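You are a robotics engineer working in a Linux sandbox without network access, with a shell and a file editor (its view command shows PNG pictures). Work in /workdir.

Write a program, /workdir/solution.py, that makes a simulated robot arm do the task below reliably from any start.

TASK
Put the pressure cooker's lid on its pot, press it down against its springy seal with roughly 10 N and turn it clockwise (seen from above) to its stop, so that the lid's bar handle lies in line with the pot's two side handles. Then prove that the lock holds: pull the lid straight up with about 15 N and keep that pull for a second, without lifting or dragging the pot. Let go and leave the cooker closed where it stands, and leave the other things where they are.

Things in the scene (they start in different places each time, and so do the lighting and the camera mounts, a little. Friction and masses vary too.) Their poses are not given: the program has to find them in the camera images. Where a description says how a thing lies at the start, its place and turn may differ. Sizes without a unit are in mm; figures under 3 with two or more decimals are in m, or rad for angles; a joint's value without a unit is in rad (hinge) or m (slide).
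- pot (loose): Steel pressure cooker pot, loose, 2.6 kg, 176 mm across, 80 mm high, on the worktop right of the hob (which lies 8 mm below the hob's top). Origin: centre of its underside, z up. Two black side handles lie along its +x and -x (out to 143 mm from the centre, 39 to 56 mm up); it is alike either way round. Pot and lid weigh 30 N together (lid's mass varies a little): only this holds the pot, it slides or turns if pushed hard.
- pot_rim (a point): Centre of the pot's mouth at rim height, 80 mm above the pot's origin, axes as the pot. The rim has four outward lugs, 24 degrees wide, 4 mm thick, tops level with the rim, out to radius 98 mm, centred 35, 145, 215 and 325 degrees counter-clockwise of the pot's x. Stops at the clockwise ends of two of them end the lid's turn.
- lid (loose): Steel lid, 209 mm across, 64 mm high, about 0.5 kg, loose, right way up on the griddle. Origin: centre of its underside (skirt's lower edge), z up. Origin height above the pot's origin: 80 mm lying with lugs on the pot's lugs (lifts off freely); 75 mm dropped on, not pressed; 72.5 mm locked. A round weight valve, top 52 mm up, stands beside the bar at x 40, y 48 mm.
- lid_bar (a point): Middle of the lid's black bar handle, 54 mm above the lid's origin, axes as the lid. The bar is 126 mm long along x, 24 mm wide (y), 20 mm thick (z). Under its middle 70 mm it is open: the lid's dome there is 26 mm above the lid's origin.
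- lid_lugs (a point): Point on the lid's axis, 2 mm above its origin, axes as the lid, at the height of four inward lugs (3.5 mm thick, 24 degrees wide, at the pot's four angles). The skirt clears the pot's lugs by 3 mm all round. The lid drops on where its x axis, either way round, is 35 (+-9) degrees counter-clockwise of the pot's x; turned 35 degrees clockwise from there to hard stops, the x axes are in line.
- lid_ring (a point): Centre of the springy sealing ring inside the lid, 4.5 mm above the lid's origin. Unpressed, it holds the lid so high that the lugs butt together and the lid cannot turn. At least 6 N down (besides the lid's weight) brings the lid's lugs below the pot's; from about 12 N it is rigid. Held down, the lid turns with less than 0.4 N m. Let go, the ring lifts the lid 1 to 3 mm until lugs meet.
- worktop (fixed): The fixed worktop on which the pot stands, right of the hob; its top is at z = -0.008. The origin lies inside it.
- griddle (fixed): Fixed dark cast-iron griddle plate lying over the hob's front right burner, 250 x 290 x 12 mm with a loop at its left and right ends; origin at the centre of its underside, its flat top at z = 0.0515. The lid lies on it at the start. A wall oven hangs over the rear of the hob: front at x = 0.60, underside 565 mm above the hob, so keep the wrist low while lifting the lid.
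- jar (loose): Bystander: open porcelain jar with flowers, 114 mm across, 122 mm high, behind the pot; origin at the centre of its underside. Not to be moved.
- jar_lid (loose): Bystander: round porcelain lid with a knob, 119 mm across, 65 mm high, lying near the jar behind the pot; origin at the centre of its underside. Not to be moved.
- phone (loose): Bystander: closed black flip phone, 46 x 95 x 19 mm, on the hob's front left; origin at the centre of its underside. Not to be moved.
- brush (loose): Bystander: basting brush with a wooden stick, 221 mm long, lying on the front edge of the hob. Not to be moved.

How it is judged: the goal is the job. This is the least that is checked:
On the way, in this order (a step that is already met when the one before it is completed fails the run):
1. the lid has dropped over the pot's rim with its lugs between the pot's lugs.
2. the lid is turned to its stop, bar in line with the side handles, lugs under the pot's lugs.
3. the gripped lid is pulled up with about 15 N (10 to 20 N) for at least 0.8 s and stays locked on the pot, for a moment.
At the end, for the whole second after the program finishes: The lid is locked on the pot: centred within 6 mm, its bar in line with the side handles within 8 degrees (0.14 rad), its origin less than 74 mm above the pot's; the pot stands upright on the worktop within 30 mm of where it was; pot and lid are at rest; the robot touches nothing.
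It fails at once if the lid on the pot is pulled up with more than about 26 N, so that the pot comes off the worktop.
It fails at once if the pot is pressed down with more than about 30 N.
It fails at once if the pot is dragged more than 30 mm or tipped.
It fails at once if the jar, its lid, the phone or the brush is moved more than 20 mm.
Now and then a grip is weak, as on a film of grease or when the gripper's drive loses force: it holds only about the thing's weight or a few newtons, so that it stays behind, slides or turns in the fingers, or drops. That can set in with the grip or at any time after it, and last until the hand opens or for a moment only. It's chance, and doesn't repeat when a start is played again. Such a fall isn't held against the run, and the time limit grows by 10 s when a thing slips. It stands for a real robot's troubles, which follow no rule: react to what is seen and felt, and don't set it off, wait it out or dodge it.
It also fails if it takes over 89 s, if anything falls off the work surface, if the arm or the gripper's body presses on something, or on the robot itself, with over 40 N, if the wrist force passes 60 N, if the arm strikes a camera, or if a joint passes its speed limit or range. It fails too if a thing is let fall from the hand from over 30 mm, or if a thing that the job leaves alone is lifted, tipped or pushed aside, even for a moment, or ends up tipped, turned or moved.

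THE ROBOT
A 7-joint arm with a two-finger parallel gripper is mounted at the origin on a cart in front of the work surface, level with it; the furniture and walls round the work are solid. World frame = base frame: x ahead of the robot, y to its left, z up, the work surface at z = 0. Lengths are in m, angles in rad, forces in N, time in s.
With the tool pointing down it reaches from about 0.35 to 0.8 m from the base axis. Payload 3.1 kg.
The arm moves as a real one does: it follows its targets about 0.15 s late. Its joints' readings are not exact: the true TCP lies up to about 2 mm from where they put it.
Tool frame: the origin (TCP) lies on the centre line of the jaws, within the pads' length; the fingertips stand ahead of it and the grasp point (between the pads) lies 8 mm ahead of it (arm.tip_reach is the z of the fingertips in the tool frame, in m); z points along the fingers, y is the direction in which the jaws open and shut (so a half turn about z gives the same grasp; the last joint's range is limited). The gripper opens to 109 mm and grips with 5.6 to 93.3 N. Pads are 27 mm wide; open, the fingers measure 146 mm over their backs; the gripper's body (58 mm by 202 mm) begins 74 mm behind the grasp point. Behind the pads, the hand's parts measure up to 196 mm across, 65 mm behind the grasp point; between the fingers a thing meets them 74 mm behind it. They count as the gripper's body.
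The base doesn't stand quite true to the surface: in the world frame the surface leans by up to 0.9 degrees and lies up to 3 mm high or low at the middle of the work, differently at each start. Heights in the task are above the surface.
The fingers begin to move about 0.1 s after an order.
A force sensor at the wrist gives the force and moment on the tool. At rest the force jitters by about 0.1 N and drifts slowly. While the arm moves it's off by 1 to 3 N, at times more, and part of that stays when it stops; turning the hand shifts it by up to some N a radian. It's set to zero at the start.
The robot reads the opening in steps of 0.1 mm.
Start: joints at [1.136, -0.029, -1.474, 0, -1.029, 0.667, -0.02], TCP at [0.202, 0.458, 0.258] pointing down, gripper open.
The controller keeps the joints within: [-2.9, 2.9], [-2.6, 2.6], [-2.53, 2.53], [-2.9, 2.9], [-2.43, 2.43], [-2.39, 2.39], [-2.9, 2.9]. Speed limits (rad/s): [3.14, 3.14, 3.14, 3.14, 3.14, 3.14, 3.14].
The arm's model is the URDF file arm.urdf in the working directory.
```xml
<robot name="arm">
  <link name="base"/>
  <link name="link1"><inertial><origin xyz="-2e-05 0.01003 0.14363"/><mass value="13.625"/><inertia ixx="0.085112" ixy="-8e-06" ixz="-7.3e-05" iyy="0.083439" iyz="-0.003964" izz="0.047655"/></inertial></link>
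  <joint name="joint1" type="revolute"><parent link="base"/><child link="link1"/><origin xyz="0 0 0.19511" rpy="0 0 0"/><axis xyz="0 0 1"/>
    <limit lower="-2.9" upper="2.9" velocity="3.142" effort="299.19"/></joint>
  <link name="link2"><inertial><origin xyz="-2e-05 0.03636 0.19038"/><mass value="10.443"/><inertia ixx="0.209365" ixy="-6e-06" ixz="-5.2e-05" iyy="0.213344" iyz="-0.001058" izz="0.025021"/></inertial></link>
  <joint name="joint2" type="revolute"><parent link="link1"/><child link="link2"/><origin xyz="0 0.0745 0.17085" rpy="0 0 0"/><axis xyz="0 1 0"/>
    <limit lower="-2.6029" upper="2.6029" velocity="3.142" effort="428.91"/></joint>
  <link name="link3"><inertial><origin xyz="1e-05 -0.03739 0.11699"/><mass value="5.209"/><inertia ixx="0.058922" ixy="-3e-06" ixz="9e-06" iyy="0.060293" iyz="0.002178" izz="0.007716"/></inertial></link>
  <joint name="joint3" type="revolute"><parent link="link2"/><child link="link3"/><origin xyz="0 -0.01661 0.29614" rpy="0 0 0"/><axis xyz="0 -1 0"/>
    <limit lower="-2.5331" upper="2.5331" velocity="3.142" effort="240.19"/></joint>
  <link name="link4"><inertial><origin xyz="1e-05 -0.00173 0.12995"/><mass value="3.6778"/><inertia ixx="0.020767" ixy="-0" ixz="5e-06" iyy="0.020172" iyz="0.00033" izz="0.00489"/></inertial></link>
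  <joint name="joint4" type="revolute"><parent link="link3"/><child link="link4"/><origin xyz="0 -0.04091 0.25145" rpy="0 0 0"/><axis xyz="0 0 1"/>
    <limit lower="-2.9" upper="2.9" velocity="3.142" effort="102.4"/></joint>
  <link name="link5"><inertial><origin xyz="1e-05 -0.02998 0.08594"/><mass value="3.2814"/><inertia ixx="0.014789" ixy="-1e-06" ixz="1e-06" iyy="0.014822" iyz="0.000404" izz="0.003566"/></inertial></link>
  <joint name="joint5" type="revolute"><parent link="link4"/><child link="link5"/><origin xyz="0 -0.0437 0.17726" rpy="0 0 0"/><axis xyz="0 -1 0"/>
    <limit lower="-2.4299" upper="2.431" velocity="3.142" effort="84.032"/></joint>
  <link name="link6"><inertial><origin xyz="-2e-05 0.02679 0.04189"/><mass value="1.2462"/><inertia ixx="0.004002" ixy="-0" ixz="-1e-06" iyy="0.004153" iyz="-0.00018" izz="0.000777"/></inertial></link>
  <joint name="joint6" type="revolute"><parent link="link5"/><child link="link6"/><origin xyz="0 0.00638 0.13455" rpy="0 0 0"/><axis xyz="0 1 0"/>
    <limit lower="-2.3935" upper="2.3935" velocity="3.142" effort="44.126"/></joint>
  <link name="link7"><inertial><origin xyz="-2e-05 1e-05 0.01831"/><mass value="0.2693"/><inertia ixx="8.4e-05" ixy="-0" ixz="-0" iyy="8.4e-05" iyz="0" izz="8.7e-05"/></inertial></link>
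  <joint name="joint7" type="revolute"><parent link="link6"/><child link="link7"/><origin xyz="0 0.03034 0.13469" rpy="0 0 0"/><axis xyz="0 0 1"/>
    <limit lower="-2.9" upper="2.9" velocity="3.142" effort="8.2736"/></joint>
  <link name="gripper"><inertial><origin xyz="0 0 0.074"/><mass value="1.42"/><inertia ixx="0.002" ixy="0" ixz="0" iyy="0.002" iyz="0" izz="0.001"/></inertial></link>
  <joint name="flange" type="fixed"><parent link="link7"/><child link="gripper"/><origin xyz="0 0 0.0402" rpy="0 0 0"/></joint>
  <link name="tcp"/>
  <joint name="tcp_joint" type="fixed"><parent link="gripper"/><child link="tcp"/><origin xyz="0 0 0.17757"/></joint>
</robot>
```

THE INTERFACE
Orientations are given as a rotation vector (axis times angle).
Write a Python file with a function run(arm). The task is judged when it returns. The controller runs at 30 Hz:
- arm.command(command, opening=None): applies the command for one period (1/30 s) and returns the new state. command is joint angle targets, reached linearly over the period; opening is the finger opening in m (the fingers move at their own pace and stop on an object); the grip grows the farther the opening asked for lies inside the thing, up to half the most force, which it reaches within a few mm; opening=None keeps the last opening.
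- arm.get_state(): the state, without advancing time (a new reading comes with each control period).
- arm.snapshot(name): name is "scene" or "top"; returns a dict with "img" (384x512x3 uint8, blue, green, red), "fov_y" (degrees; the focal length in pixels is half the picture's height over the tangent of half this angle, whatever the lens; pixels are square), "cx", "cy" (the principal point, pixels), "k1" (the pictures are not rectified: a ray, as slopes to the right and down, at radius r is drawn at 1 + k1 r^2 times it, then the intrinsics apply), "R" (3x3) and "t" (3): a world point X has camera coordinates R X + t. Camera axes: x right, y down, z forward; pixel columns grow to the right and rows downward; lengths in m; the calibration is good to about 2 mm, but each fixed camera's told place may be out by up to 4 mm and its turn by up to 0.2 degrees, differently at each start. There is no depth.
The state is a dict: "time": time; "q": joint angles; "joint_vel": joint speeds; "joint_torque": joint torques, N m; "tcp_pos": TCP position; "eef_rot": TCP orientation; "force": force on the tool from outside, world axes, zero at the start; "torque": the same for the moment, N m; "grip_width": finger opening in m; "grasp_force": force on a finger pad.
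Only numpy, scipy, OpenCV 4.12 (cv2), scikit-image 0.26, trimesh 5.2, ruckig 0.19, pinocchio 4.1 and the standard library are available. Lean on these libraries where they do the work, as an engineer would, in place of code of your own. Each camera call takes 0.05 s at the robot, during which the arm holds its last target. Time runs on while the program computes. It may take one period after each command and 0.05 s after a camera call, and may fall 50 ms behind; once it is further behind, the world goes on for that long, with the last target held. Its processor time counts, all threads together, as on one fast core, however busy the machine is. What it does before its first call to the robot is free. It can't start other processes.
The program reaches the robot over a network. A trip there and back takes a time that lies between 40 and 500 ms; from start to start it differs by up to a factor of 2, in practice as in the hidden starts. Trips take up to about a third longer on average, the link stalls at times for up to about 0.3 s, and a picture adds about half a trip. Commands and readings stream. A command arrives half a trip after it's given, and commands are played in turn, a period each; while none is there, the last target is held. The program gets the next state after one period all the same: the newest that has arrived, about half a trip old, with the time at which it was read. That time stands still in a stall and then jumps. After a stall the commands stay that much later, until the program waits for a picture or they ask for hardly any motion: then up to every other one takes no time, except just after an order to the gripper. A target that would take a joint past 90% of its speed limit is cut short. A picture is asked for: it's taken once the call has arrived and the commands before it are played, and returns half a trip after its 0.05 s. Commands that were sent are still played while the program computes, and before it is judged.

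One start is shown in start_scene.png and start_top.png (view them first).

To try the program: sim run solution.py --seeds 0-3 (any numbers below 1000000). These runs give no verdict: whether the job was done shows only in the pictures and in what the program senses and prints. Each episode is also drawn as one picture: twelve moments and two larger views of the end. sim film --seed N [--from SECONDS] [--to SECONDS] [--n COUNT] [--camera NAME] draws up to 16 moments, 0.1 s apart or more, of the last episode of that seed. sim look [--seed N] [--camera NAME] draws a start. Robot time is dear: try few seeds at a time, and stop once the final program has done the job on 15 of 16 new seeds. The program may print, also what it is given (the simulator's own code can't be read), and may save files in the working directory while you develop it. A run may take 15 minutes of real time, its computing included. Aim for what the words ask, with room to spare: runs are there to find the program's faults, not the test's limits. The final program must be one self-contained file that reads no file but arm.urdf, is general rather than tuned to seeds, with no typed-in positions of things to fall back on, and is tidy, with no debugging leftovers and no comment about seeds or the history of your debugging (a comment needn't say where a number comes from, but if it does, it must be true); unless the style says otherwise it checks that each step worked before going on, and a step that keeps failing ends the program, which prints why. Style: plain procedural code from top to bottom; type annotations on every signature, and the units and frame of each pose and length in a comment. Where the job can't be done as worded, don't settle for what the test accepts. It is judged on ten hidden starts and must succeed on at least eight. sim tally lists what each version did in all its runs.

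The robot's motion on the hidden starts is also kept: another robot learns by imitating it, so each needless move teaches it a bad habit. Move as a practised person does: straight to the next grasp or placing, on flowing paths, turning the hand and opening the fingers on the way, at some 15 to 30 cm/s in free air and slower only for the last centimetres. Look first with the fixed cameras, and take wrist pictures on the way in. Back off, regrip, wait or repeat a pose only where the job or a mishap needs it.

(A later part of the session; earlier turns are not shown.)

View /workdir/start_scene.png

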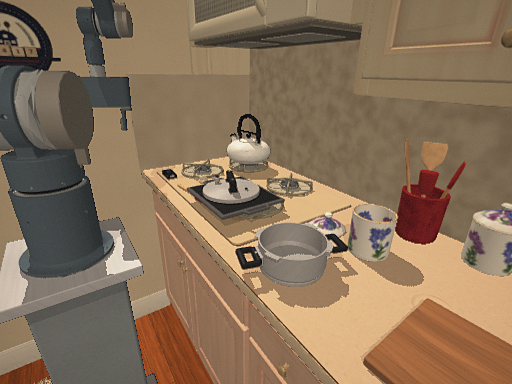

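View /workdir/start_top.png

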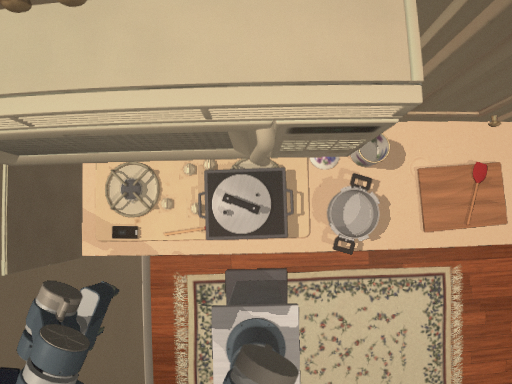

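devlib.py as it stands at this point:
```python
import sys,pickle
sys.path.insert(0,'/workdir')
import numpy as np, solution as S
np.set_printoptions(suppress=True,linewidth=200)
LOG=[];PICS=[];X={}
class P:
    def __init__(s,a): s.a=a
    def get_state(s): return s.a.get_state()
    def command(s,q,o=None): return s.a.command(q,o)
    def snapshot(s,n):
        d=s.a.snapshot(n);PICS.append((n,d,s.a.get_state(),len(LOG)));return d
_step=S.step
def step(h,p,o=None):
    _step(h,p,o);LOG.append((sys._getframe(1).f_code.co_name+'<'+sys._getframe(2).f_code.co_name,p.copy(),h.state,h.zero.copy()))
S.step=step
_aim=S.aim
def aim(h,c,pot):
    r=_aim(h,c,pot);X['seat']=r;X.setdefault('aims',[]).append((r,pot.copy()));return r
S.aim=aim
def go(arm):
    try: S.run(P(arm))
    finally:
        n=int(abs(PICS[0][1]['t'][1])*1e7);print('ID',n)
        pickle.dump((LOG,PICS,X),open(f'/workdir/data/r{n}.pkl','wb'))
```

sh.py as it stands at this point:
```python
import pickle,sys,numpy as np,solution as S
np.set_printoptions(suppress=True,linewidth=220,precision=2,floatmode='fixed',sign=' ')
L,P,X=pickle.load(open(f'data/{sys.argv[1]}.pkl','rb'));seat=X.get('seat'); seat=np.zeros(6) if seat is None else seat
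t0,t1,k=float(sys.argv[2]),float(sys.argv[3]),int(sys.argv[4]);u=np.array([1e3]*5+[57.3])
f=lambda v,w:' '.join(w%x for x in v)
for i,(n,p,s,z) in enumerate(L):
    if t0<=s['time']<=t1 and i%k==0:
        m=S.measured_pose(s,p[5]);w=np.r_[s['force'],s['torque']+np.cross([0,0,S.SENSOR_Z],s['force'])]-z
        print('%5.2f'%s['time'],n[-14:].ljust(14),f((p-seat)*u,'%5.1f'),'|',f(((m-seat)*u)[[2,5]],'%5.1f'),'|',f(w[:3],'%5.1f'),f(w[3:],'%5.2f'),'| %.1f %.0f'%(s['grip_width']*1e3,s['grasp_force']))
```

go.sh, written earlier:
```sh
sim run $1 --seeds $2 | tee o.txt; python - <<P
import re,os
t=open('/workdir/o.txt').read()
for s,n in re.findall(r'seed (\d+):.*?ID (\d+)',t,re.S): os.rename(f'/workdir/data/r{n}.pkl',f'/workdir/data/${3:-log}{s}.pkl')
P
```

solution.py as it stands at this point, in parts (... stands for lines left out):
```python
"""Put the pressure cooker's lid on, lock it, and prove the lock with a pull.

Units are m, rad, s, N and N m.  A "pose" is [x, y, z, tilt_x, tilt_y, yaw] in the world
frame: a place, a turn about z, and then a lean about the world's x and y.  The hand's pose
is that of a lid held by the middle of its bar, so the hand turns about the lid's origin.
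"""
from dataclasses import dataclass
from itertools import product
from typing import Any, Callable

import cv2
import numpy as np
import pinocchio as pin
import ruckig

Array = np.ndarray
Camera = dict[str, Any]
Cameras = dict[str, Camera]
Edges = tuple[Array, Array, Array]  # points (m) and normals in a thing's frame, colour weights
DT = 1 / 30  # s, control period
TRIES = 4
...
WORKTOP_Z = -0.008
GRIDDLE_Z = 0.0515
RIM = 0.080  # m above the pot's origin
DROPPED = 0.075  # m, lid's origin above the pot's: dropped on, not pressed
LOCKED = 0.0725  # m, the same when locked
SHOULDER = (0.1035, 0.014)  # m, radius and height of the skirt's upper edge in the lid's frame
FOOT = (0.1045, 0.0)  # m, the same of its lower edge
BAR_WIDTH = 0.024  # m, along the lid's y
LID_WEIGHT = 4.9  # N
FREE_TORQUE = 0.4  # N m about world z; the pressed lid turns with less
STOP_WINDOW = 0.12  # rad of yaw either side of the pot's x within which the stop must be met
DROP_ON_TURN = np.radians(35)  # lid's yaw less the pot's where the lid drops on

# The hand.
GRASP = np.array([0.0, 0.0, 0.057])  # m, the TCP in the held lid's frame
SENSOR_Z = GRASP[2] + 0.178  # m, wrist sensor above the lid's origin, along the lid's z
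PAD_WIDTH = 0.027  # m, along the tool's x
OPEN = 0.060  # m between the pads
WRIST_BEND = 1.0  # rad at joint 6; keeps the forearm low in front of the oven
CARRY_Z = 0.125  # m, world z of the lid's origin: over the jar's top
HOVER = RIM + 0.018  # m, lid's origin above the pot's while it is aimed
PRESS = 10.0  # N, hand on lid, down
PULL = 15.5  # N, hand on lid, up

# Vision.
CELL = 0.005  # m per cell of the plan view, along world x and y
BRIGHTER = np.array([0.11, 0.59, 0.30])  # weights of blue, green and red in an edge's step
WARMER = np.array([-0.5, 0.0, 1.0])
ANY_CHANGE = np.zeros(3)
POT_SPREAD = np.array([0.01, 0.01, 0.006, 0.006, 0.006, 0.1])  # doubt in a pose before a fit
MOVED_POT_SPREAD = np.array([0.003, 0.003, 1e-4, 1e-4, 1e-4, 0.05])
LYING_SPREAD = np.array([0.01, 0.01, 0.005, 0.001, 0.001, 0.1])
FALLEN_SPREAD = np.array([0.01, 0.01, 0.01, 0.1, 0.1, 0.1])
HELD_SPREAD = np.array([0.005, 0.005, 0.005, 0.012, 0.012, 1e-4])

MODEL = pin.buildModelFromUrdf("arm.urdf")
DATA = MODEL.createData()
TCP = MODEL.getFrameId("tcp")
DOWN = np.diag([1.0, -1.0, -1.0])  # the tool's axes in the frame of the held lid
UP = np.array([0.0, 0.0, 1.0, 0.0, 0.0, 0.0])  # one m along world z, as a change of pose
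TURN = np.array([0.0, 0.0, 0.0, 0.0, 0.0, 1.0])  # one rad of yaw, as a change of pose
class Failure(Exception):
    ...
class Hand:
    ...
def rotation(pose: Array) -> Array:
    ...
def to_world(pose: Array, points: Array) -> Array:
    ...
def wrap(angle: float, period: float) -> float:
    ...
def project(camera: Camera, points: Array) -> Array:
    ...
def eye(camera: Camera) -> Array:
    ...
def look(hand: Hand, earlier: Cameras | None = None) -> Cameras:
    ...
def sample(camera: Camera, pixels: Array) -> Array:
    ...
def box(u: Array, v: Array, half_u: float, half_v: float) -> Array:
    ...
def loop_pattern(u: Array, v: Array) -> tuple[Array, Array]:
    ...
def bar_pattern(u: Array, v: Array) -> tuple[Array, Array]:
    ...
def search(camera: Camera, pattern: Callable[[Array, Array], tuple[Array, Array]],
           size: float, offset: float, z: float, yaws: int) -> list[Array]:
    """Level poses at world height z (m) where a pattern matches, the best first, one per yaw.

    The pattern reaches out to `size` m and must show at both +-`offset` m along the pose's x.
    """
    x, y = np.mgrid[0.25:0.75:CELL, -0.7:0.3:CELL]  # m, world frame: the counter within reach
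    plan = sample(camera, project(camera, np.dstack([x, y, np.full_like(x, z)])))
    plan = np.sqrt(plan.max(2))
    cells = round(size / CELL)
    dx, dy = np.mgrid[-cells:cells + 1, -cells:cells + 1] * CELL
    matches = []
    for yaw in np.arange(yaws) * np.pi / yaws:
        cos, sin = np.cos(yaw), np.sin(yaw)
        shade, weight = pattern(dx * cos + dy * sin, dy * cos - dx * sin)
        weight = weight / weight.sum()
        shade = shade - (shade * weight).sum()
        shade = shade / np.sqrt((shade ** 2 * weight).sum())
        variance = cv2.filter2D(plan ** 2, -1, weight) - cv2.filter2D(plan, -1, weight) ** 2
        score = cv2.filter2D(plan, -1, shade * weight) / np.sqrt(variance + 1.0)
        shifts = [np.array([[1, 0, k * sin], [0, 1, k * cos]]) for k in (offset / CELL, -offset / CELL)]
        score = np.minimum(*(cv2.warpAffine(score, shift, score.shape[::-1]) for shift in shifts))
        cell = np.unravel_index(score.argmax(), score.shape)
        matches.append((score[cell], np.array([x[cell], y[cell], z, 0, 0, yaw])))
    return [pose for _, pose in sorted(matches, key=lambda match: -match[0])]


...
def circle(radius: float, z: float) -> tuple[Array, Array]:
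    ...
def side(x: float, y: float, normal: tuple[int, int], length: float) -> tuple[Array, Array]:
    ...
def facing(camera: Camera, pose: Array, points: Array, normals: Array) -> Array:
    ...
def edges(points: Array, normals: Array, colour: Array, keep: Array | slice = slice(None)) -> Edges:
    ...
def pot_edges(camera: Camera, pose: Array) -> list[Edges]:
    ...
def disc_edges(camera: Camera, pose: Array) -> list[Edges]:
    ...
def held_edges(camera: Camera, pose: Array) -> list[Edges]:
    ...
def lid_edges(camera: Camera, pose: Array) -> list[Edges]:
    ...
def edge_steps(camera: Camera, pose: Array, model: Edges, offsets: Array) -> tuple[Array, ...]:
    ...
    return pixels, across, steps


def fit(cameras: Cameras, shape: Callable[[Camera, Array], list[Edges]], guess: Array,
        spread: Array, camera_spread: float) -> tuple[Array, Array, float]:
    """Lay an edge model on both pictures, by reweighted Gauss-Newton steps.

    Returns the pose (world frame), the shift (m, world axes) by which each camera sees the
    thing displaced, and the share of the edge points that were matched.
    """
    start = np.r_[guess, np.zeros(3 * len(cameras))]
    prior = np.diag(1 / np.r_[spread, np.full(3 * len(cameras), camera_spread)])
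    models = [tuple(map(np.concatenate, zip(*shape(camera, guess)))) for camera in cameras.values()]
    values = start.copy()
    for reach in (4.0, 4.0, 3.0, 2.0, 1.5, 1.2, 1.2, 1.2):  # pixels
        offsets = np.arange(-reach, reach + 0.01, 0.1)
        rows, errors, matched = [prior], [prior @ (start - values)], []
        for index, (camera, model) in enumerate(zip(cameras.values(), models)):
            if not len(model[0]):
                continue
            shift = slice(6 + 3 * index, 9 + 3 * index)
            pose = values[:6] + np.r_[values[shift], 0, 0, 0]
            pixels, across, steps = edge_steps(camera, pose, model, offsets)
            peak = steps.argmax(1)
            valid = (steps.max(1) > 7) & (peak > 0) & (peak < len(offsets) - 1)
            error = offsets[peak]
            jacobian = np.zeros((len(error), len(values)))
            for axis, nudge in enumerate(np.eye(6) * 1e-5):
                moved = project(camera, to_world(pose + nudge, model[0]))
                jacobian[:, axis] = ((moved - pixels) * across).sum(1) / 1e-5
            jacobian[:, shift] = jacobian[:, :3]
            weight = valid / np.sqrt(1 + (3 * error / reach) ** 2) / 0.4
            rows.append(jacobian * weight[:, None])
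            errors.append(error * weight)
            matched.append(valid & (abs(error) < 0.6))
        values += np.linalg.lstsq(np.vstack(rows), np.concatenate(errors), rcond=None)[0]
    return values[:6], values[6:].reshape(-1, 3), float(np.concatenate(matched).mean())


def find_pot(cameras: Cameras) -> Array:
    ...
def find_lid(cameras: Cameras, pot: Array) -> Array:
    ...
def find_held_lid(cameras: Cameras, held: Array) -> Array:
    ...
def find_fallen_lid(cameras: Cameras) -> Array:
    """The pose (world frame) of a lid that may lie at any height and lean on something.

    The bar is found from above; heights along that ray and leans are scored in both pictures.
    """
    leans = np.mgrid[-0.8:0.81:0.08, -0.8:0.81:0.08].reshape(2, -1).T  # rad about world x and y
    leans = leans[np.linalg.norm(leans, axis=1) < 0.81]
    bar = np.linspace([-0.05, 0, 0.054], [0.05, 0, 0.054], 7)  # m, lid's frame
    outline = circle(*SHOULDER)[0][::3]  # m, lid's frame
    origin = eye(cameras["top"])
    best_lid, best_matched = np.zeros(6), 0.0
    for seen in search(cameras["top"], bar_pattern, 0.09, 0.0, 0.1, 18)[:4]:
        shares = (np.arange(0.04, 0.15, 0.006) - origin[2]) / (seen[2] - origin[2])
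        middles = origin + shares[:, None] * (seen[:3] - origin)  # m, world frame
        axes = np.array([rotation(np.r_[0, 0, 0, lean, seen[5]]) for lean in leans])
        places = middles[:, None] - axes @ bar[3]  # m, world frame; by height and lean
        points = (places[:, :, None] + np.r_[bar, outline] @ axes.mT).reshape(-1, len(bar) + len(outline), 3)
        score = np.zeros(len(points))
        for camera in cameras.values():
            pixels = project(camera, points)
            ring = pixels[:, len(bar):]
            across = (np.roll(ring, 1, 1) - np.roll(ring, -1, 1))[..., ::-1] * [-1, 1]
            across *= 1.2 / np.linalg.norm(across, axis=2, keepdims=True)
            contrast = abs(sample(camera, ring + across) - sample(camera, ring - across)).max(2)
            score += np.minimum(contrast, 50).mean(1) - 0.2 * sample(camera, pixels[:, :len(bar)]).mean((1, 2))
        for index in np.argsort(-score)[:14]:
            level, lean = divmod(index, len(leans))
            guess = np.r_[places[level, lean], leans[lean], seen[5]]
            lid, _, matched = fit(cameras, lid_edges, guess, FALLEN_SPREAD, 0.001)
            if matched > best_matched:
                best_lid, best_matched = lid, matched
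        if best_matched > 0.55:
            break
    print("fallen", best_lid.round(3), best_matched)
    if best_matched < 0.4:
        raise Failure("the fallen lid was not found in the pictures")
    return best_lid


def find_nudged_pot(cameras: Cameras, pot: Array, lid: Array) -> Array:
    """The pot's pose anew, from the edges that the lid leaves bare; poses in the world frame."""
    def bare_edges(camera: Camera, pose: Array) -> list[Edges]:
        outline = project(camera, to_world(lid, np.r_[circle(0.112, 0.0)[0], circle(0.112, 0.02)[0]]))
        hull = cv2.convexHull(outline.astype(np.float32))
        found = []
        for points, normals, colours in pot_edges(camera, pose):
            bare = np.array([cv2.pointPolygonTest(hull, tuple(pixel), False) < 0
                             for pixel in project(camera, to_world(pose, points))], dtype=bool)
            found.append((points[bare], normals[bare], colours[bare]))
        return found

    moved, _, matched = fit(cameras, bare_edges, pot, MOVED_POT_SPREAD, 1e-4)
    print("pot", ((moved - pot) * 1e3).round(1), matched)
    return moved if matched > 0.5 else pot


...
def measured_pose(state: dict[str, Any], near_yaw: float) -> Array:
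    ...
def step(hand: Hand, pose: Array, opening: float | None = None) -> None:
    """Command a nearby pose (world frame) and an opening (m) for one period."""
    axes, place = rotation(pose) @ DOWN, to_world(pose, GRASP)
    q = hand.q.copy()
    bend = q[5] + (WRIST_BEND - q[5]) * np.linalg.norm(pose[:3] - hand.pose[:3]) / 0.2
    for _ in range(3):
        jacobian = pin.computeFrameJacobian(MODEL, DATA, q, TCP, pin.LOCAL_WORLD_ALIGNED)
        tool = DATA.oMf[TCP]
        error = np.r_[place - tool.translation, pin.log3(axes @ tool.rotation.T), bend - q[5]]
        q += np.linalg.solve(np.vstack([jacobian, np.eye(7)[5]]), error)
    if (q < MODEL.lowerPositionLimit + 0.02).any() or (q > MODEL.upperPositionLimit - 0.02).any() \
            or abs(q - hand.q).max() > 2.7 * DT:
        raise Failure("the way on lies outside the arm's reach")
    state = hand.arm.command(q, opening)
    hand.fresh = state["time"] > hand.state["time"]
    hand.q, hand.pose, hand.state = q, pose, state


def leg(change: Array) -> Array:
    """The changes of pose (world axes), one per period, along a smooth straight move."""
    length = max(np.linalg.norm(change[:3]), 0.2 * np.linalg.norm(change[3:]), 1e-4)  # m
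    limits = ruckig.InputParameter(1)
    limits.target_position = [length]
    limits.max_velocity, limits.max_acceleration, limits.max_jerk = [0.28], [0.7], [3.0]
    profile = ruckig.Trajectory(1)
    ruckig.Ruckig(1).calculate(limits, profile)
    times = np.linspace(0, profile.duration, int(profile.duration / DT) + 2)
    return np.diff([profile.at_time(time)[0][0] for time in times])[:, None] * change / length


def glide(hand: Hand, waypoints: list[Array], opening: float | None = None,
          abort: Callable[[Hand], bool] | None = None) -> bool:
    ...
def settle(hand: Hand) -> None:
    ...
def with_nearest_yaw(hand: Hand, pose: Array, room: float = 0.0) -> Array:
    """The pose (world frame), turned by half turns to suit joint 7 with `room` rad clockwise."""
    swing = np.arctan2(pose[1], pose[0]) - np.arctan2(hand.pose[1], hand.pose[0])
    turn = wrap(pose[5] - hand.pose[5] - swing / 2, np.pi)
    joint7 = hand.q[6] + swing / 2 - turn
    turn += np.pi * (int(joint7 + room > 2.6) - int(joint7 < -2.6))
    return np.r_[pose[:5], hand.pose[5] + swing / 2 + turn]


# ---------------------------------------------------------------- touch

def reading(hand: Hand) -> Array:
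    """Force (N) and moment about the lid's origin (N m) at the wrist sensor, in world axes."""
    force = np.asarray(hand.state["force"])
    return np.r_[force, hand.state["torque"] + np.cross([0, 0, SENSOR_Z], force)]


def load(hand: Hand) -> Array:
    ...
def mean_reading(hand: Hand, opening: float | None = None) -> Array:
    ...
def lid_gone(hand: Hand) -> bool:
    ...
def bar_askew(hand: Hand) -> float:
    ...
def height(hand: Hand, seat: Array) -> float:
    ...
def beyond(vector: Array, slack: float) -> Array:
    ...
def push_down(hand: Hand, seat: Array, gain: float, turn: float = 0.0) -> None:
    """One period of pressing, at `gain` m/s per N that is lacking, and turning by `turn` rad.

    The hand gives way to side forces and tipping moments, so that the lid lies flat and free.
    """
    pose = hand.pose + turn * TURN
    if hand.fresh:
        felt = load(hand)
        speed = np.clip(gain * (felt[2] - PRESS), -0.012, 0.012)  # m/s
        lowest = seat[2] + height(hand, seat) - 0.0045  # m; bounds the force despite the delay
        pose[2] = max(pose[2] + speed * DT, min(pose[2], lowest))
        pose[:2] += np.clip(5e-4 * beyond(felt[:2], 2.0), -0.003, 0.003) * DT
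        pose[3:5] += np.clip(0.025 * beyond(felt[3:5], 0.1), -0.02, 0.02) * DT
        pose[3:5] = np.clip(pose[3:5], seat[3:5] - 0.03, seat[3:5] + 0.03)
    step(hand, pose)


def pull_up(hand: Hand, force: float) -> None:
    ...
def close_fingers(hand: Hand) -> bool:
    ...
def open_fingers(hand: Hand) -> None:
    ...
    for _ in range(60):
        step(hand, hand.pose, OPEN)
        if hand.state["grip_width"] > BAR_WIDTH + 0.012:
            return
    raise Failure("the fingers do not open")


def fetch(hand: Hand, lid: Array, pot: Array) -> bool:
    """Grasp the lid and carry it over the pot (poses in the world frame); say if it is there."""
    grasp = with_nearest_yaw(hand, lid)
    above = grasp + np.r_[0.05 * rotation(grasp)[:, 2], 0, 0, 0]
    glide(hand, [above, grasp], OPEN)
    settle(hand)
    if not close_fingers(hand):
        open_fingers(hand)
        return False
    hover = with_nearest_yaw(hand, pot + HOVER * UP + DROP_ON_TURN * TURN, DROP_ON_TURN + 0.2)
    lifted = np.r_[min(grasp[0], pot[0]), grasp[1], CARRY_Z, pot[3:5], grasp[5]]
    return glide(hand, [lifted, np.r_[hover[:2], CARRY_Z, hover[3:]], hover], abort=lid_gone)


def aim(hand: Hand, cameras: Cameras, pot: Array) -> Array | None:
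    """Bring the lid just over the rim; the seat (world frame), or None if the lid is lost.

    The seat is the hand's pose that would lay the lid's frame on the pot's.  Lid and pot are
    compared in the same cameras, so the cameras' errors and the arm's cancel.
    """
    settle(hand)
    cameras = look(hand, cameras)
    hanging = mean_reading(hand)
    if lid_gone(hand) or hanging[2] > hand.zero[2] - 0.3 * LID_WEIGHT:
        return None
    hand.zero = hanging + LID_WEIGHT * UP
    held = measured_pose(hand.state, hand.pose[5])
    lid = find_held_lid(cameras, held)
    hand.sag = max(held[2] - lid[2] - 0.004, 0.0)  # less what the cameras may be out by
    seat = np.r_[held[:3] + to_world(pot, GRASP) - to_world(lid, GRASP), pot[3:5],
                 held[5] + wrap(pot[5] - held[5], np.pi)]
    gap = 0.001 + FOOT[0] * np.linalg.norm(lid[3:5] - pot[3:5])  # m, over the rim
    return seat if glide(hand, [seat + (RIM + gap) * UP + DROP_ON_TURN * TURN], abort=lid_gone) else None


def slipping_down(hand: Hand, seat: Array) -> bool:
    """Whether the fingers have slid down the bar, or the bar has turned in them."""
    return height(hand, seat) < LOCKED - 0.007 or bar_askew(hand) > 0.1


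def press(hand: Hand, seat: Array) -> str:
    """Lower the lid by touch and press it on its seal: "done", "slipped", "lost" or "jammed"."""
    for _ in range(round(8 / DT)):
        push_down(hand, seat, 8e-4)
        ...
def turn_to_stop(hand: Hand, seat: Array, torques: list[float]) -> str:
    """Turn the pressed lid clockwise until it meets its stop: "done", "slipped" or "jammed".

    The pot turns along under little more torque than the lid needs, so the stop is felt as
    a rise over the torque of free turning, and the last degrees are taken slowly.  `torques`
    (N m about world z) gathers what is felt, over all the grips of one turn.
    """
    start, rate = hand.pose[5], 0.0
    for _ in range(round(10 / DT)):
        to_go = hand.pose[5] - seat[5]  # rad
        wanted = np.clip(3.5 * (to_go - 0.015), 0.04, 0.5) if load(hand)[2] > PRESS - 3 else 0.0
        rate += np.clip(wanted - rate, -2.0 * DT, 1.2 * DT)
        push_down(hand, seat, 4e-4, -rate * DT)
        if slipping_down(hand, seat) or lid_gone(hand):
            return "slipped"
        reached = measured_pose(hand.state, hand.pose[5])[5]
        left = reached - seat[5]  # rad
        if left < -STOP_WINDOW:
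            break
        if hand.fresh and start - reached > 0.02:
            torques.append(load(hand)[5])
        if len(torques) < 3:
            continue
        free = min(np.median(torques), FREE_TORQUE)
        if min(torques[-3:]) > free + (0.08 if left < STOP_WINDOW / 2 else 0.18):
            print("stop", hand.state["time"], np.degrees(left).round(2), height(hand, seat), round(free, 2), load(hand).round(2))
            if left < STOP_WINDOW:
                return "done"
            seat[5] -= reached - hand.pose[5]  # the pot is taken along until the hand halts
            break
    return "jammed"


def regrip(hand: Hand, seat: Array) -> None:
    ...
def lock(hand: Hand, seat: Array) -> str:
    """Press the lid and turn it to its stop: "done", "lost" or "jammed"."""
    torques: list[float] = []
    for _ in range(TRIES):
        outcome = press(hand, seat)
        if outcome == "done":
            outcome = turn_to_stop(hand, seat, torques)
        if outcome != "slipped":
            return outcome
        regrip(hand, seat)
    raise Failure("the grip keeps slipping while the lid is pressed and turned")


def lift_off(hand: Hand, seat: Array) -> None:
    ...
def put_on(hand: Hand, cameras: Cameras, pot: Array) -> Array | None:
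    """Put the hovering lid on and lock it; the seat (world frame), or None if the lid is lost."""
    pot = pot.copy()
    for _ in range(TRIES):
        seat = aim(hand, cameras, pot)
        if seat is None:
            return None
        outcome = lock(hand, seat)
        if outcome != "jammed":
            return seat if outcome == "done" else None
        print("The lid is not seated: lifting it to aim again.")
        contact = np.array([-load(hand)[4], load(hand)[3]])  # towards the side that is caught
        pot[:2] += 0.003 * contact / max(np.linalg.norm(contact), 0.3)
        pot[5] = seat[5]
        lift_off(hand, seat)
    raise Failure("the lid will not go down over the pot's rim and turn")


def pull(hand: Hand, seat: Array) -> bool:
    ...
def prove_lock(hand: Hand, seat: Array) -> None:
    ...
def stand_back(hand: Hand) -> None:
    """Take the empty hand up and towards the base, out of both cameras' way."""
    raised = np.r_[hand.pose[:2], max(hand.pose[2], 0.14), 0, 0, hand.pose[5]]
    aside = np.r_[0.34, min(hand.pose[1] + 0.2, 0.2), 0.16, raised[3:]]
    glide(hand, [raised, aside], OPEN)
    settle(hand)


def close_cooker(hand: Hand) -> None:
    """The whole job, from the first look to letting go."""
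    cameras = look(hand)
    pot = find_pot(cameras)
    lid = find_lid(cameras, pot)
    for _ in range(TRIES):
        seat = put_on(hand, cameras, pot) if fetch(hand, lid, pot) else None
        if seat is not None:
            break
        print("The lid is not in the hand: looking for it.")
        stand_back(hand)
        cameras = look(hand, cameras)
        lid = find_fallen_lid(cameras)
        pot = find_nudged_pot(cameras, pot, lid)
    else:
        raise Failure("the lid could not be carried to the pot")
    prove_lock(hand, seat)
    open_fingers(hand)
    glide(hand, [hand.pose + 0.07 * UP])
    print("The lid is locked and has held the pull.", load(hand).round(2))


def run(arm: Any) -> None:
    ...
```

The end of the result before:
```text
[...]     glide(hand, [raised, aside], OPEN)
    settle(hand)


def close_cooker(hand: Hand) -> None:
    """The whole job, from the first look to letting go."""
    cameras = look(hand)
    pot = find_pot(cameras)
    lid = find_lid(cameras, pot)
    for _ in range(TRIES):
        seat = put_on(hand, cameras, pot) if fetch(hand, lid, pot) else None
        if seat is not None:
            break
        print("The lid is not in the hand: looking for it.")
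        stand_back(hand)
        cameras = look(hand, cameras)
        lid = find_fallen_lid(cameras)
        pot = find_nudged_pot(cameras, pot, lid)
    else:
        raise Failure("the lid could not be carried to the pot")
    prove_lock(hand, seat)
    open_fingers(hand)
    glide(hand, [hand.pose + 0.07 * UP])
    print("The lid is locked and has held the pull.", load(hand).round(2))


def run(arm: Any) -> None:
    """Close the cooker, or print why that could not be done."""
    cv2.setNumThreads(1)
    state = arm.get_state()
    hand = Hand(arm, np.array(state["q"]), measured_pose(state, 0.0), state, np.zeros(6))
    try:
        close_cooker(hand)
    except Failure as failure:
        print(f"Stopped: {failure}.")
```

```bash
cd /workdir; python - <<'E'
import re
s=open('solution.py').read()
def cut(a,b,new):
    global s
    i=s.index(a);j=s.index(b,i);s=s[:i]+new+s[j:]
def rep(a,b):
    global s
    assert a in s,a
    s=s.replace(a,b)
s=re.sub(r' *print\("(aim|fallen|pot|press|stop|pull)".*\n','',s)
rep("TRIES = 4\n","TRIES = 5  # at fetching the lid, and at seating it\nGRIPS = 8  # at locking, and at pulling, when the grip slips\n")
rep("    torques: list[float] = []\n    for _ in range(TRIES):","    torques: list[float] = []\n    for _ in range(GRIPS):")
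rep("    for _ in range(TRIES):\n        if pull(","    for _ in range(GRIPS):\n        if pull(")
rep("from itertools import product\n","from itertools import product\nfrom operator import itemgetter\n")
rep("key=lambda match: -match[0])","key=itemgetter(0), reverse=True)")
rep("POT_SPREAD = np.array([0.01, 0.01, 0.006, 0.006, 0.006, 0.1])  # doubt in a pose before a fit","# The doubt in a pose before it is fitted: m and rad, world axes.\nPOT_SPREAD = np.array([0.01, 0.01, 0.006, 0.006, 0.006, 0.1])")
rep('''        shifts = [np.array([[1, 0, k * sin], [0, 1, k * cos]]) for k in (offset / CELL, -offset / CELL)]
''','''        shifts = [np.c_[np.eye(2), [end * sin / CELL, end * cos / CELL]]
                  for end in (offset, -offset)]
''')
rep('''    Returns the pose (world frame), the shift (m, world axes) by which each camera sees the
    thing displaced, and the share of the edge points that were matched.''','''    The guess is a pose in the world frame, doubtful by `spread` (m, rad); each camera's place
    is doubtful by `camera_spread` (m).  Returns the pose, the shift (m, world axes) by which
    each camera sees the thing displaced, and the share of the edge points that were matched.''')
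rep('''    models = [tuple(map(np.concatenate, zip(*shape(camera, guess)))) for camera in cameras.values()]''','''    models = [tuple(map(np.concatenate, zip(*shape(view, guess)))) for view in cameras.values()]''')
rep('''        places = middles[:, None] - axes @ bar[3]  # m, world frame; by height and lean
        points = (places[:, :, None] + np.r_[bar, outline] @ axes.mT).reshape(-1, len(bar) + len(outline), 3)
''','''        places = middles[:, None] - axes @ bar.mean(0)  # m, world frame; by height and lean
        points = np.concatenate(places[:, :, None] + np.r_[bar, outline] @ axes.swapaxes(1, 2))
''')
rep('''            score += np.minimum(contrast, 50).mean(1) - 0.2 * sample(camera, pixels[:, :len(bar)]).mean((1, 2))
''','''            bar_brightness = sample(camera, pixels[:, :len(bar)]).mean((1, 2))
            score += np.minimum(contrast, 50).mean(1) - 0.2 * bar_brightness
''')
rep('''        outline = project(camera, to_world(lid, np.r_[circle(0.112, 0.0)[0], circle(0.112, 0.02)[0]]))
        hull = cv2.convexHull(outline.astype(np.float32))
''','''        """The pot's edges (m, pot's frame) outside the lid's outline in the picture."""
        hull = cv2.convexHull(project(camera, cover).astype(np.float32))
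''')
rep('''    def bare_edges(''','''    cover = to_world(lid, np.r_[circle(0.112, 0.0)[0], circle(0.112, 0.02)[0]])  # m, world frame

    def bare_edges(''')
rep('''    if (q < MODEL.lowerPositionLimit + 0.02).any() or (q > MODEL.upperPositionLimit - 0.02).any() \\
            or abs(q - hand.q).max() > 2.7 * DT:
''','''    room = np.minimum(q - MODEL.lowerPositionLimit, MODEL.upperPositionLimit - q)  # rad
    if room.min() < 0.02 or abs(q - hand.q).max() > 2.7 * DT:
''')
rep("    axes, place = rotation(pose) @ DOWN, to_world(pose, GRASP)\n","    axes, place = rotation(pose) @ DOWN, to_world(pose, GRASP)  # of the tool; m, world frame\n")
rep("    bend = q[5] + (WRIST_BEND - q[5]) * np.linalg.norm(pose[:3] - hand.pose[:3]) / 0.2\n","    travel = np.linalg.norm(pose[:3] - hand.pose[:3])  # m\n    bend = q[5] + (WRIST_BEND - q[5]) * travel / 0.2  # rad; takes up the arm's spare freedom\n")
rep("    limits.max_velocity, limits.max_acceleration, limits.max_jerk = [0.28], [0.7], [3.0]\n","    limits.max_velocity = [0.28]  # m/s\n    limits.max_acceleration = [0.7]  # m/s^2\n    limits.max_jerk = [3.0]  # m/s^3\n")
rep('''    """One period of pressing, at `gain` m/s per N that is lacking, and turning by `turn` rad.
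''','''    """One period of pressing, at `gain` m/s per N that is lacking, and turning by `turn` rad.
''')
rep('''# ---------------------------------------------------------------- touch
''','''# ---------------------------------------------------------------- touch
# The "seat" is the hand's pose (world frame) that would lay the held lid's frame on the pot's.
''')
cut('def fetch(','def slipping_down','''def fetch(hand: Hand, lid: Array, pot: Array) -> bool:
    """Grasp the lid and carry it over the pot (poses in the world frame); say if it is there."""
    grasp = with_nearest_yaw(hand, lid)
    above = grasp + np.r_[0.05 * rotation(grasp)[:, 2], 0, 0, 0]  # 0.05 m along the lid's z
    glide(hand, [above, grasp], OPEN)
    settle(hand)
    if not close_fingers(hand):
        open_fingers(hand)
        return False
    lifted = np.r_[min(grasp[0], pot[0]), grasp[1], CARRY_Z, pot[3:5], grasp[5]]  # world frame
    away = lid[:2] - pot[:2]  # m, world axes
    if 0.15 < np.linalg.norm(away) < 0.23:  # a fallen lid's edge may lie under the pot's lugs
        lifted[:2] += 0.025 * away / np.linalg.norm(away)
    hover = with_nearest_yaw(hand, pot + HOVER * UP + DROP_ON_TURN * TURN, DROP_ON_TURN + 0.2)
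    return glide(hand, [lifted, np.r_[hover[:2], CARRY_Z, hover[3:]], hover], abort=lid_gone)


def aim(hand: Hand, cameras: Cameras, pot: Array) -> Array | None:
    """Bring the lid just over the rim; the seat (world frame), or None if the lid is lost.

    Lid and pot are compared in the same cameras, so the cameras' errors and the arm's cancel.
    The sensor is zeroed against the hanging lid.
    """
    settle(hand)
    cameras = look(hand, cameras)
    hand.zero = mean_reading(hand) + LID_WEIGHT * UP
    if lid_gone(hand):
        return None
    held = measured_pose(hand.state, hand.pose[5])
    lid = find_held_lid(cameras, held)
    hand.sag = max(held[2] - lid[2] - 0.004, 0.0)  # m, less what the cameras may be out by
    seat = np.r_[held[:3] + to_world(pot, GRASP) - to_world(lid, GRASP), pot[3:5],
                 held[5] + wrap(pot[5] - held[5], np.pi)]
    gap = 0.001 + FOOT[0] * np.linalg.norm(lid[3:5] - pot[3:5])  # m along world z
    over_rim = seat + (RIM + gap) * UP + DROP_ON_TURN * TURN  # world frame
    return seat if glide(hand, [over_rim], abort=lid_gone) else None


''')
rep('''            if left < STOP_WINDOW:
                return "done"
''','''            if left < STOP_WINDOW:
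                print(f"Pressed with {load(hand)[2]:.1f} N, the lid met its stop "
                      f"{np.degrees(left):.1f} degrees from the line of the handles.")
                return "done"
''')
rep('''        if held:
            break''','''        if held:
            print(f"The lock held a pull of {-load(hand)[2]:.1f} N for a second, the lid "
                  f"{1000 * height(hand, seat):.1f} mm above the pot's origin.")
            break''')
rep('''    raised = np.r_[hand.pose[:2], max(hand.pose[2], 0.14), 0, 0, hand.pose[5]]
    aside = np.r_[0.34, min(hand.pose[1] + 0.2, 0.2), 0.16, raised[3:]]
''','''    raised = np.r_[hand.pose[:2], max(hand.pose[2], 0.14), 0, 0, hand.pose[5]]  # world frame
    aside = np.r_[0.34, min(hand.pose[1] + 0.3, 0.2), 0.16, raised[3:]]  # world frame
''')
rep("glide(hand, [raised, aside], OPEN)","aside[5] += np.arctan2(aside[1], aside[0]) - np.arctan2(raised[1], raised[0])  # rests joint 7\n    glide(hand, [raised, aside], OPEN)")
rep('''    glide(hand, [hand.pose + 0.07 * UP])
    print("The lid is locked and has held the pull.", load(hand).round(2))''','''    glide(hand, [hand.pose + 0.07 * UP])  # m along world z: clear of the bar
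    print("The cooker is closed.")''')
open('solution.py','w').write(s)
E
awk 'length>100{print FILENAME": "FNR}' solution.py
cat > kin.py <<'E'
import numpy as np,pinocchio as pin,solution as S
rng=np.random.default_rng(0);Q=[];bad=0;hood=[]
class Arm:
    t=0
    def st(s,q):
        D=S.MODEL.createData();pin.framesForwardKinematics(S.MODEL,D,q);M=D.oMf[S.TCP];s.t+=1/30
        for j in(5,6):
            p=D.oMi[j].translation
            if p[1]>-.35: hood.append(np.hypot(max(.6-p[0],0),max(.565-p[2],0)))
        return dict(time=s.t,q=q,tcp_pos=M.translation.copy(),eef_rot=pin.log3(M.rotation),force=np.zeros(3),torque=np.zeros(3),grip_width=.024)
    def command(s,q,o): Q.append(q);return s.st(q)
for mode in('normal','drop'):
  Q=[];hood=[];bad=0
  for i in range(100):
    a=Arm();st=a.st(np.array([1.136,-.029,-1.474,0,-1.029,.667,-.02]));h=S.Hand(a,st['q'],S.measured_pose(st,0),st,np.zeros(6))
    lid=np.r_[rng.uniform(.47,.535),rng.uniform(-.05,.08),.052,0,0,rng.uniform(0,np.pi)];pot=np.r_[rng.uniform(.45,.53),rng.uniform(-.46,-.32),-.008,0,0,rng.uniform(0,np.pi)]
    try:
        S.fetch(h,lid,pot)
        if mode=='drop':
            S.stand_back(h);S.fetch(h,np.r_[rng.uniform(.45,.52),rng.uniform(-.35,-.15),.03,rng.uniform(-.6,.6),rng.uniform(-.25,.25),rng.uniform(0,np.pi)],pot)
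        S.glide(h,[h.pose-.03*S.UP-.73*S.TURN])
    except S.Failure as e: bad+=1;print(h.q.round(2))
  Q=np.array(Q);print(mode,bad,Q.min(0).round(2),Q.max(0).round(2),min(hood))
E
python kin.py
cat > jam.py <<'E'
import sys
sys.path.insert(0,'/workdir')
import devlib, solution as S, numpy as np
mode=lambda:{5935111:'miss',5627053:'butt'}[int(abs(devlib.PICS[0][1]['t'][1])*1e7)]
n=[0]
_h=S.find_held_lid
def held(c,h):
    l=_h(c,h);n[0]+=1
    if mode()=='miss': l=l+np.array([.006,-.005,0,0,0,0])*(1 if n[0]==1 else .7)
    if mode()=='butt': S.PRESS=4. if n[0]==1 else 10.
    return l
S.find_held_lid=held
def run(arm): devlib.go(arm)
E
bash go.sh jam.py 0-1 jm
```

```text
normal 0 [-0.78 -0.5  -2.06 -0.   -1.03  0.67 -2.55] [ 1.14  0.54 -1.11  0.   -0.28  1.    2.44] 0.07824653393376252
[-0.79  0.74 -0.88  0.22 -0.96  1.   -1.59]
[-0.84  0.86 -0.73  0.29 -0.99  1.    1.15]
[-0.05 -0.71 -2.51 -0.44 -0.15  1.   -1.95]
[ 0.18  0.16 -1.75 -0.48 -0.51  1.    2.87]
drop 4 [-1.02 -0.75 -2.51 -0.73 -1.16  0.67 -2.8 ] [ 1.14  1.16 -0.32  0.52  0.39  1.    2.87] 0.07905310544992772
seed 0: ran (24.31 s, 0.42 s of it while the program computed)
  peaks (forces smoothed over 0.04 s; joint_speed as a share of its limit): {'wrist_N': 16.44, 'joint_speed': 0.21}
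  printed:
    The lid is not seated: lifting it to aim again.
    Pressed with 9.8 N, the lid met its stop 1.3 degrees from the line of the handles.
    The lock held a pull of 16.1 N for a second, the lid 71.9 mm above the pot's origin.
    The cooker is closed.
    ID 5935111
seed 1: ran (18.12 s, 0.29 s of it while the program computed)
  peaks (forces smoothed over 0.04 s; joint_speed as a share of its limit): {'wrist_N': 16.99, 'joint_speed': 0.33}
  printed:
    Pressed with 2.3 N, the lid met its stop 0.5 degrees from the line of the handles.
    The lock held a pull of 15.7 N for a second, the lid 71.7 mm above the pot's origin.
    The cooker is closed.
    ID 5627053
seed 0 drawn, picture: /workdir/pics/film_37_0.png
seed 1 drawn, picture: /workdir/pics/film_37_1.png
2 run
```

```bash
cd /workdir; python - <<'E'
s=open('solution.py').read()
def rep(a,b):
    global s
    assert a in s,a
    s=s.replace(a,b)
rep('''    if room.min() < 0.02 or abs(q - hand.q).max() > 2.7 * DT:
        raise Failure("the way on lies outside the arm's reach")
    state = hand.arm.command(q, opening)
''','''    periods = int(abs(q - hand.q).max() / (JOINT_SPEED * DT)) + 1
    if room.min() < 0.02 or periods > 4:
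        raise Failure("the way on lies outside the arm's reach")
    for target in np.linspace(hand.q, q, periods + 1)[1:]:
        state = hand.arm.command(target, opening)
''')
rep('and an opening (m) for one period."""','and an opening (m), as a rule in one period."""')
rep("WRIST_BEND =","JOINT_SPEED = 2.2  # rad/s at most\nWRIST_BEND =")
rep("(int(joint7 + room > 2.6) - int(joint7 < -2.6))","(int(joint7 + room > 2.35) - int(joint7 < -2.35))")
open('solution.py','w').write(s)
E
python kin.py; python sh.py jm1 8.8 12.5 3 | cut -c1-125
```

```text
normal 0 [-0.78 -0.5  -2.06 -0.   -1.03  0.67 -2.34] [ 1.14  0.54 -1.11  0.   -0.28  1.    2.27] 0.07824653393376252
[-0.83  1.15 -0.3   0.27 -1.21  1.   -1.61]
[-0.89  1.37  0.03  0.36 -1.3   1.    1.34]
[-0.04 -0.7  -2.51 -0.46 -0.14  1.    0.9 ]
[ 0.18  0.16 -1.75 -0.48 -0.51  1.    2.87]
drop 4 [-1.02 -0.75 -2.51 -0.73 -1.31  0.67 -2.54] [1.14 1.39 0.06 0.52 0.39 1.   2.87] 0.07905310544992772
 8.82 ush_down<press   0.0   0.0  80.4  -0.0  -0.0  35.0 |  81.0  35.0 |  -0.2  -0.0  -5.5  0.01 -0.02  0.01 | 23.8 47
 8.92 ush_down<press   0.0   0.0  79.6  -0.0  -0.0  35.0 |  81.8  35.0 |  -0.4  -0.1  -4.7 -0.02 -0.13  0.02 | 23.8 47
 9.03 ush_down<press   0.0   0.0  78.9  -0.0  -0.0  35.0 |  81.1  35.0 |  -0.2  -0.3  -5.2  0.06 -0.04  0.02 | 23.8 47
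 9.10 ush_down<press   0.0   0.0  78.2  -0.0  -0.0  35.0 |  80.4  35.0 |  -0.1  -0.1  -5.2  0.05 -0.01  0.01 | 23.8 47
 9.19 ush_down<press   0.0   0.0  77.5  -0.0  -0.0  35.0 |  79.7  35.0 |   0.1  -0.3  -4.7  0.05  0.03 -0.01 | 23.8 47
 9.32 ush_down<press   0.0   0.0  76.8  -0.0  -0.0  35.0 |  78.7  35.0 |  -0.0   0.2  -5.1 -0.04 -0.00 -0.01 | 23.8 47
 9.42 ush_down<press   0.0   0.0  76.1  -0.0  -0.0  35.0 |  77.9  35.0 |  -0.2   0.2  -5.1 -0.04 -0.05 -0.01 | 23.8 47
 9.50 ush_down<press   0.0   0.0  75.3  -0.0  -0.0  35.0 |  77.3  35.0 |   0.0  -0.1  -5.1  0.00 -0.00  0.01 | 23.8 47
 9.62 ush_down<press   0.0   0.0  74.6  -0.0  -0.0  35.0 |  76.5  35.0 |  -0.1   0.1  -4.7 -0.03 -0.03 -0.00 | 23.8 47
 9.72 ush_down<press   0.0   0.0  73.9  -0.0  -0.0  35.0 |  75.7  35.0 |   0.1   0.1  -4.7 -0.02  0.02  0.00 | 23.8 47
 9.80 ush_down<press   0.0   0.0  73.2  -0.0  -0.0  35.0 |  75.1  35.0 |  -0.2  -0.2  -4.3  0.03 -0.06  0.01 | 23.8 47
 9.92 ush_down<press   0.0   0.0  72.6  -0.1   0.0  35.0 |  74.7  35.0 |  -0.7   0.5  -2.4 -0.10  0.09 -0.03 | 23.8 47
10.03 ush_down<press   0.0   0.0  72.2  -0.1   0.1  35.0 |  74.4  35.0 |  -0.7   0.3  -0.8 -0.01  0.19 -0.01 | 23.8 47
10.12 ush_down<press   0.0   0.0  71.8  -0.1   0.5  35.0 |  73.8  35.0 |  -0.7   0.2   0.7  0.02  0.24 -0.03 | 23.8 47
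10.22 ush_down<press   0.0   0.0  71.6  -0.2   0.9  35.0 |  73.3  35.0 |  -0.6   0.3   2.0  0.04  0.30 -0.02 | 23.8 47
10.32 n<turn_to_stop   0.0   0.0  71.5  -0.2   1.4  34.9 |  72.8  35.0 |  -0.7   0.3   3.1  0.02  0.26 -0.02 | 23.8 47
10.43 n<turn_to_stop   0.0   0.0  71.5  -0.2   1.8  34.2 |  72.5  35.0 |  -0.9   0.5   4.1 -0.04  0.23 -0.00 | 23.8 47
10.52 n<turn_to_stop   0.0   0.0  71.5  -0.2   2.1  32.9 |  72.1  35.0 |  -0.7   0.4   4.9 -0.02  0.24  0.05 | 23.8 47
10.61 n<turn_to_stop   0.0   0.0  71.5  -0.3   2.4  30.8 |  71.8  34.6 |   0.3   0.5   5.1 -0.05  0.34  0.15 | 23.8 47
10.72 n<turn_to_stop   0.0   0.0  71.6  -0.3   2.9  28.1 |  71.6  33.5 |   0.1  -0.1   6.0  0.05  0.18  0.17 | 23.7 47
10.80 n<turn_to_stop   0.0   0.0  71.6  -0.3   3.1  25.2 |  71.6  32.1 |  -0.3   0.4   5.8 -0.08  0.15  0.17 | 23.7 47
10.92 n<turn_to_stop   0.0   0.0  71.7  -0.4   3.4  22.4 |  71.7  29.5 |   0.5   0.2   5.8 -0.03  0.29  0.16 | 23.7 47
11.03 n<turn_to_stop   0.0   0.0  71.8  -0.4   3.8  19.5 |  71.8  26.5 |  -0.4  -0.3   5.6  0.09  0.08  0.16 | 23.7 47
11.12 n<turn_to_stop   0.0   0.0  71.9  -0.4   3.8  16.6 |  71.7  24.0 |   0.3  -0.2   4.2  0.07  0.19  0.21 | 23.7 47
11.20 n<turn_to_stop   0.0   0.0  71.9  -0.3   3.9  13.8 |  71.6  21.6 |  -0.3  -0.2   4.2  0.05  0.05  0.28 | 23.7 47
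11.31 n<turn_to_stop   0.0   0.0  71.9  -0.4   3.9  10.9 |  71.6  18.5 |  -0.3   0.4   4.3 -0.08  0.06  0.22 | 23.7 47
11.42 n<turn_to_stop   0.0   0.0  71.9  -0.4   4.0   8.0 |  71.6  15.4 |   0.3   0.1   3.7  0.02  0.19  0.19 | 23.7 47
11.52 n<turn_to_stop   0.0   0.0  71.9  -0.3   4.2   5.8 |  71.6  12.5 |   0.1  -0.7   4.0  0.17  0.16  0.20 | 23.7 47
11.61 n<turn_to_stop   0.0   0.0  71.9  -0.1   4.2   4.3 |  71.6   9.9 |  -0.8  -0.1   3.9  0.06 -0.05  0.20 | 23.7 47
11.72 n<turn_to_stop   0.0   0.0  71.9   0.0   4.2   3.2 |  71.6   7.2 |  -0.3  -0.9   4.2  0.25  0.06  0.21 | 23.7 47
11.82 n<turn_to_stop   0.0   0.0  71.9   0.2   4.3   2.5 |  71.6   5.3 |  -0.3  -0.1   4.2  0.03  0.06  0.21 | 23.7 47
11.92 n<turn_to_stop   0.0   0.0  71.9   0.2   4.2   2.0 |  71.6   3.9 |  -0.2  -0.3   3.8  0.02  0.02  0.19 | 23.7 47
12.02 n<turn_to_stop   0.0   0.0  71.9   0.3   4.3   1.6 |  71.6   3.0 |   0.2  -0.9   3.0  0.11  0.11  0.22 | 23.7 47
12.12 n<turn_to_stop   0.0   0.0  71.9   0.3   4.3   1.4 |  71.6   2.3 |  -0.3  -0.6   2.6 -0.01 -0.02  0.23 | 23.7 47
12.22 n<turn_to_stop   0.0   0.0  71.8   0.3   4.3   1.2 |  71.6   1.9 |  -0.2  -0.6   2.5 -0.04 -0.02  0.24 | 23.7 47
12.31 n<turn_to_stop   0.0   0.0  71.7   0.3   4.3   0.9 |  71.6   1.6 |  -0.4  -0.5   2.3 -0.03 -0.06  0.24 | 23.7 47
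12.41 n<turn_to_stop   0.0   0.0  71.7   0.3   4.3   0.7 |  71.6   1.3 |  -0.7  -0.6   2.4  0.00 -0.12  0.24 | 23.7 47
```

```bash
cd /workdir; sim run solution.py --seeds 100-107
```

```text
seed 100: ran (20.46 s, 0.28 s of it while the program computed)
  peaks (forces smoothed over 0.04 s; joint_speed as a share of its limit): {'wrist_N': 18.71, 'joint_speed': 0.26}
  printed:
    Pressed with 10.1 N, the lid met its stop 0.5 degrees from the line of the handles.
    The lock held a pull of 15.5 N for a second, the lid 75.8 mm above the pot's origin.
    The cooker is closed.
seed 101: ran (28.49 s, 0.32 s of it while the program computed)
  peaks (forces smoothed over 0.04 s; joint_speed as a share of its limit): {'wrist_N': 17.51, 'joint_speed': 0.36}
  printed:
    The lid is not seated: lifting it to aim again.
    Pressed with 10.4 N, the lid met its stop -0.4 degrees from the line of the handles.
    The lock held a pull of 16.1 N for a second, the lid 72.8 mm above the pot's origin.
    The cooker is closed.
seed 102: ran (19.71 s, 0.22 s of it while the program computed)
  peaks (forces smoothed over 0.04 s; joint_speed as a share of its limit): {'wrist_N': 18.25, 'joint_speed': 0.28}
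  printed:
    Pressed with 10.5 N, the lid met its stop 0.8 degrees from the line of the handles.
    The lock held a pull of 15.9 N for a second, the lid 72.9 mm above the pot's origin.
    The cooker is closed.
seed 103: ran (2.27 s, 0.49 s of it while the program computed)
  peaks (forces smoothed over 0.04 s; joint_speed as a share of its limit): {'wrist_N': 0.06, 'joint_speed': 0.0}
  printed:
    Stopped: the pot was not found in the pictures.
seed 104: ran (17.78 s, 0.23 s of it while the program computed)
  peaks (forces smoothed over 0.04 s; joint_speed as a share of its limit): {'wrist_N': 17.08, 'joint_speed': 0.22}
  printed:
    Pressed with 9.9 N, the lid met its stop 1.5 degrees from the line of the handles.
    The lock held a pull of 16.3 N for a second, the lid 72.0 mm above the pot's origin.
    The cooker is closed.
seed 105: ran (20.17 s, 0.28 s of it while the program computed)
  peaks (forces smoothed over 0.04 s; joint_speed as a share of its limit): {'wrist_N': 18.22, 'joint_speed': 0.56}
  printed:
    Pressed with 10.1 N, the lid met its stop -0.7 degrees from the line of the handles.
    The lock held a pull of 16.3 N for a second, the lid 73.6 mm above the pot's origin.
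    The cooker is closed.
seed 106: ran (18.54 s, 0.27 s of it while the program computed)
  peaks (forces smoothed over 0.04 s; joint_speed as a share of its limit): {'wrist_N': 17.23, 'joint_speed': 0.42}
  printed:
    Pressed with 10.4 N, the lid met its stop 1.2 degrees from the line of the handles.
    The lock held a pull of 15.8 N for a second, the lid 73.3 mm above the pot's origin.
    The cooker is closed.
seed 107: ran (18.37 s, 0.24 s of it while the program computed)
  peaks (forces smoothed over 0.04 s; joint_speed as a share of its limit): {'wrist_N': 18.13, 'joint_speed': 0.25}
  printed:
    Pressed with 10.1 N, the lid met its stop 0.5 degrees from the line of the handles.
    The lock held a pull of 15.9 N for a second, the lid 73.0 mm above the pot's origin.
    The cooker is closed.
seed 100 drawn, picture: /workdir/pics/film_45_100.png
seed 101 drawn, picture: /workdir/pics/film_45_101.png
seed 102 drawn, picture: /workdir/pics/film_45_102.png
seed 104 drawn, picture: /workdir/pics/film_45_104.png
seed 105 drawn, picture: /workdir/pics/film_45_105.png
seed 106 drawn, picture: /workdir/pics/film_45_106.png
seed 107 drawn, picture: /workdir/pics/film_45_107.png
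8 run
```

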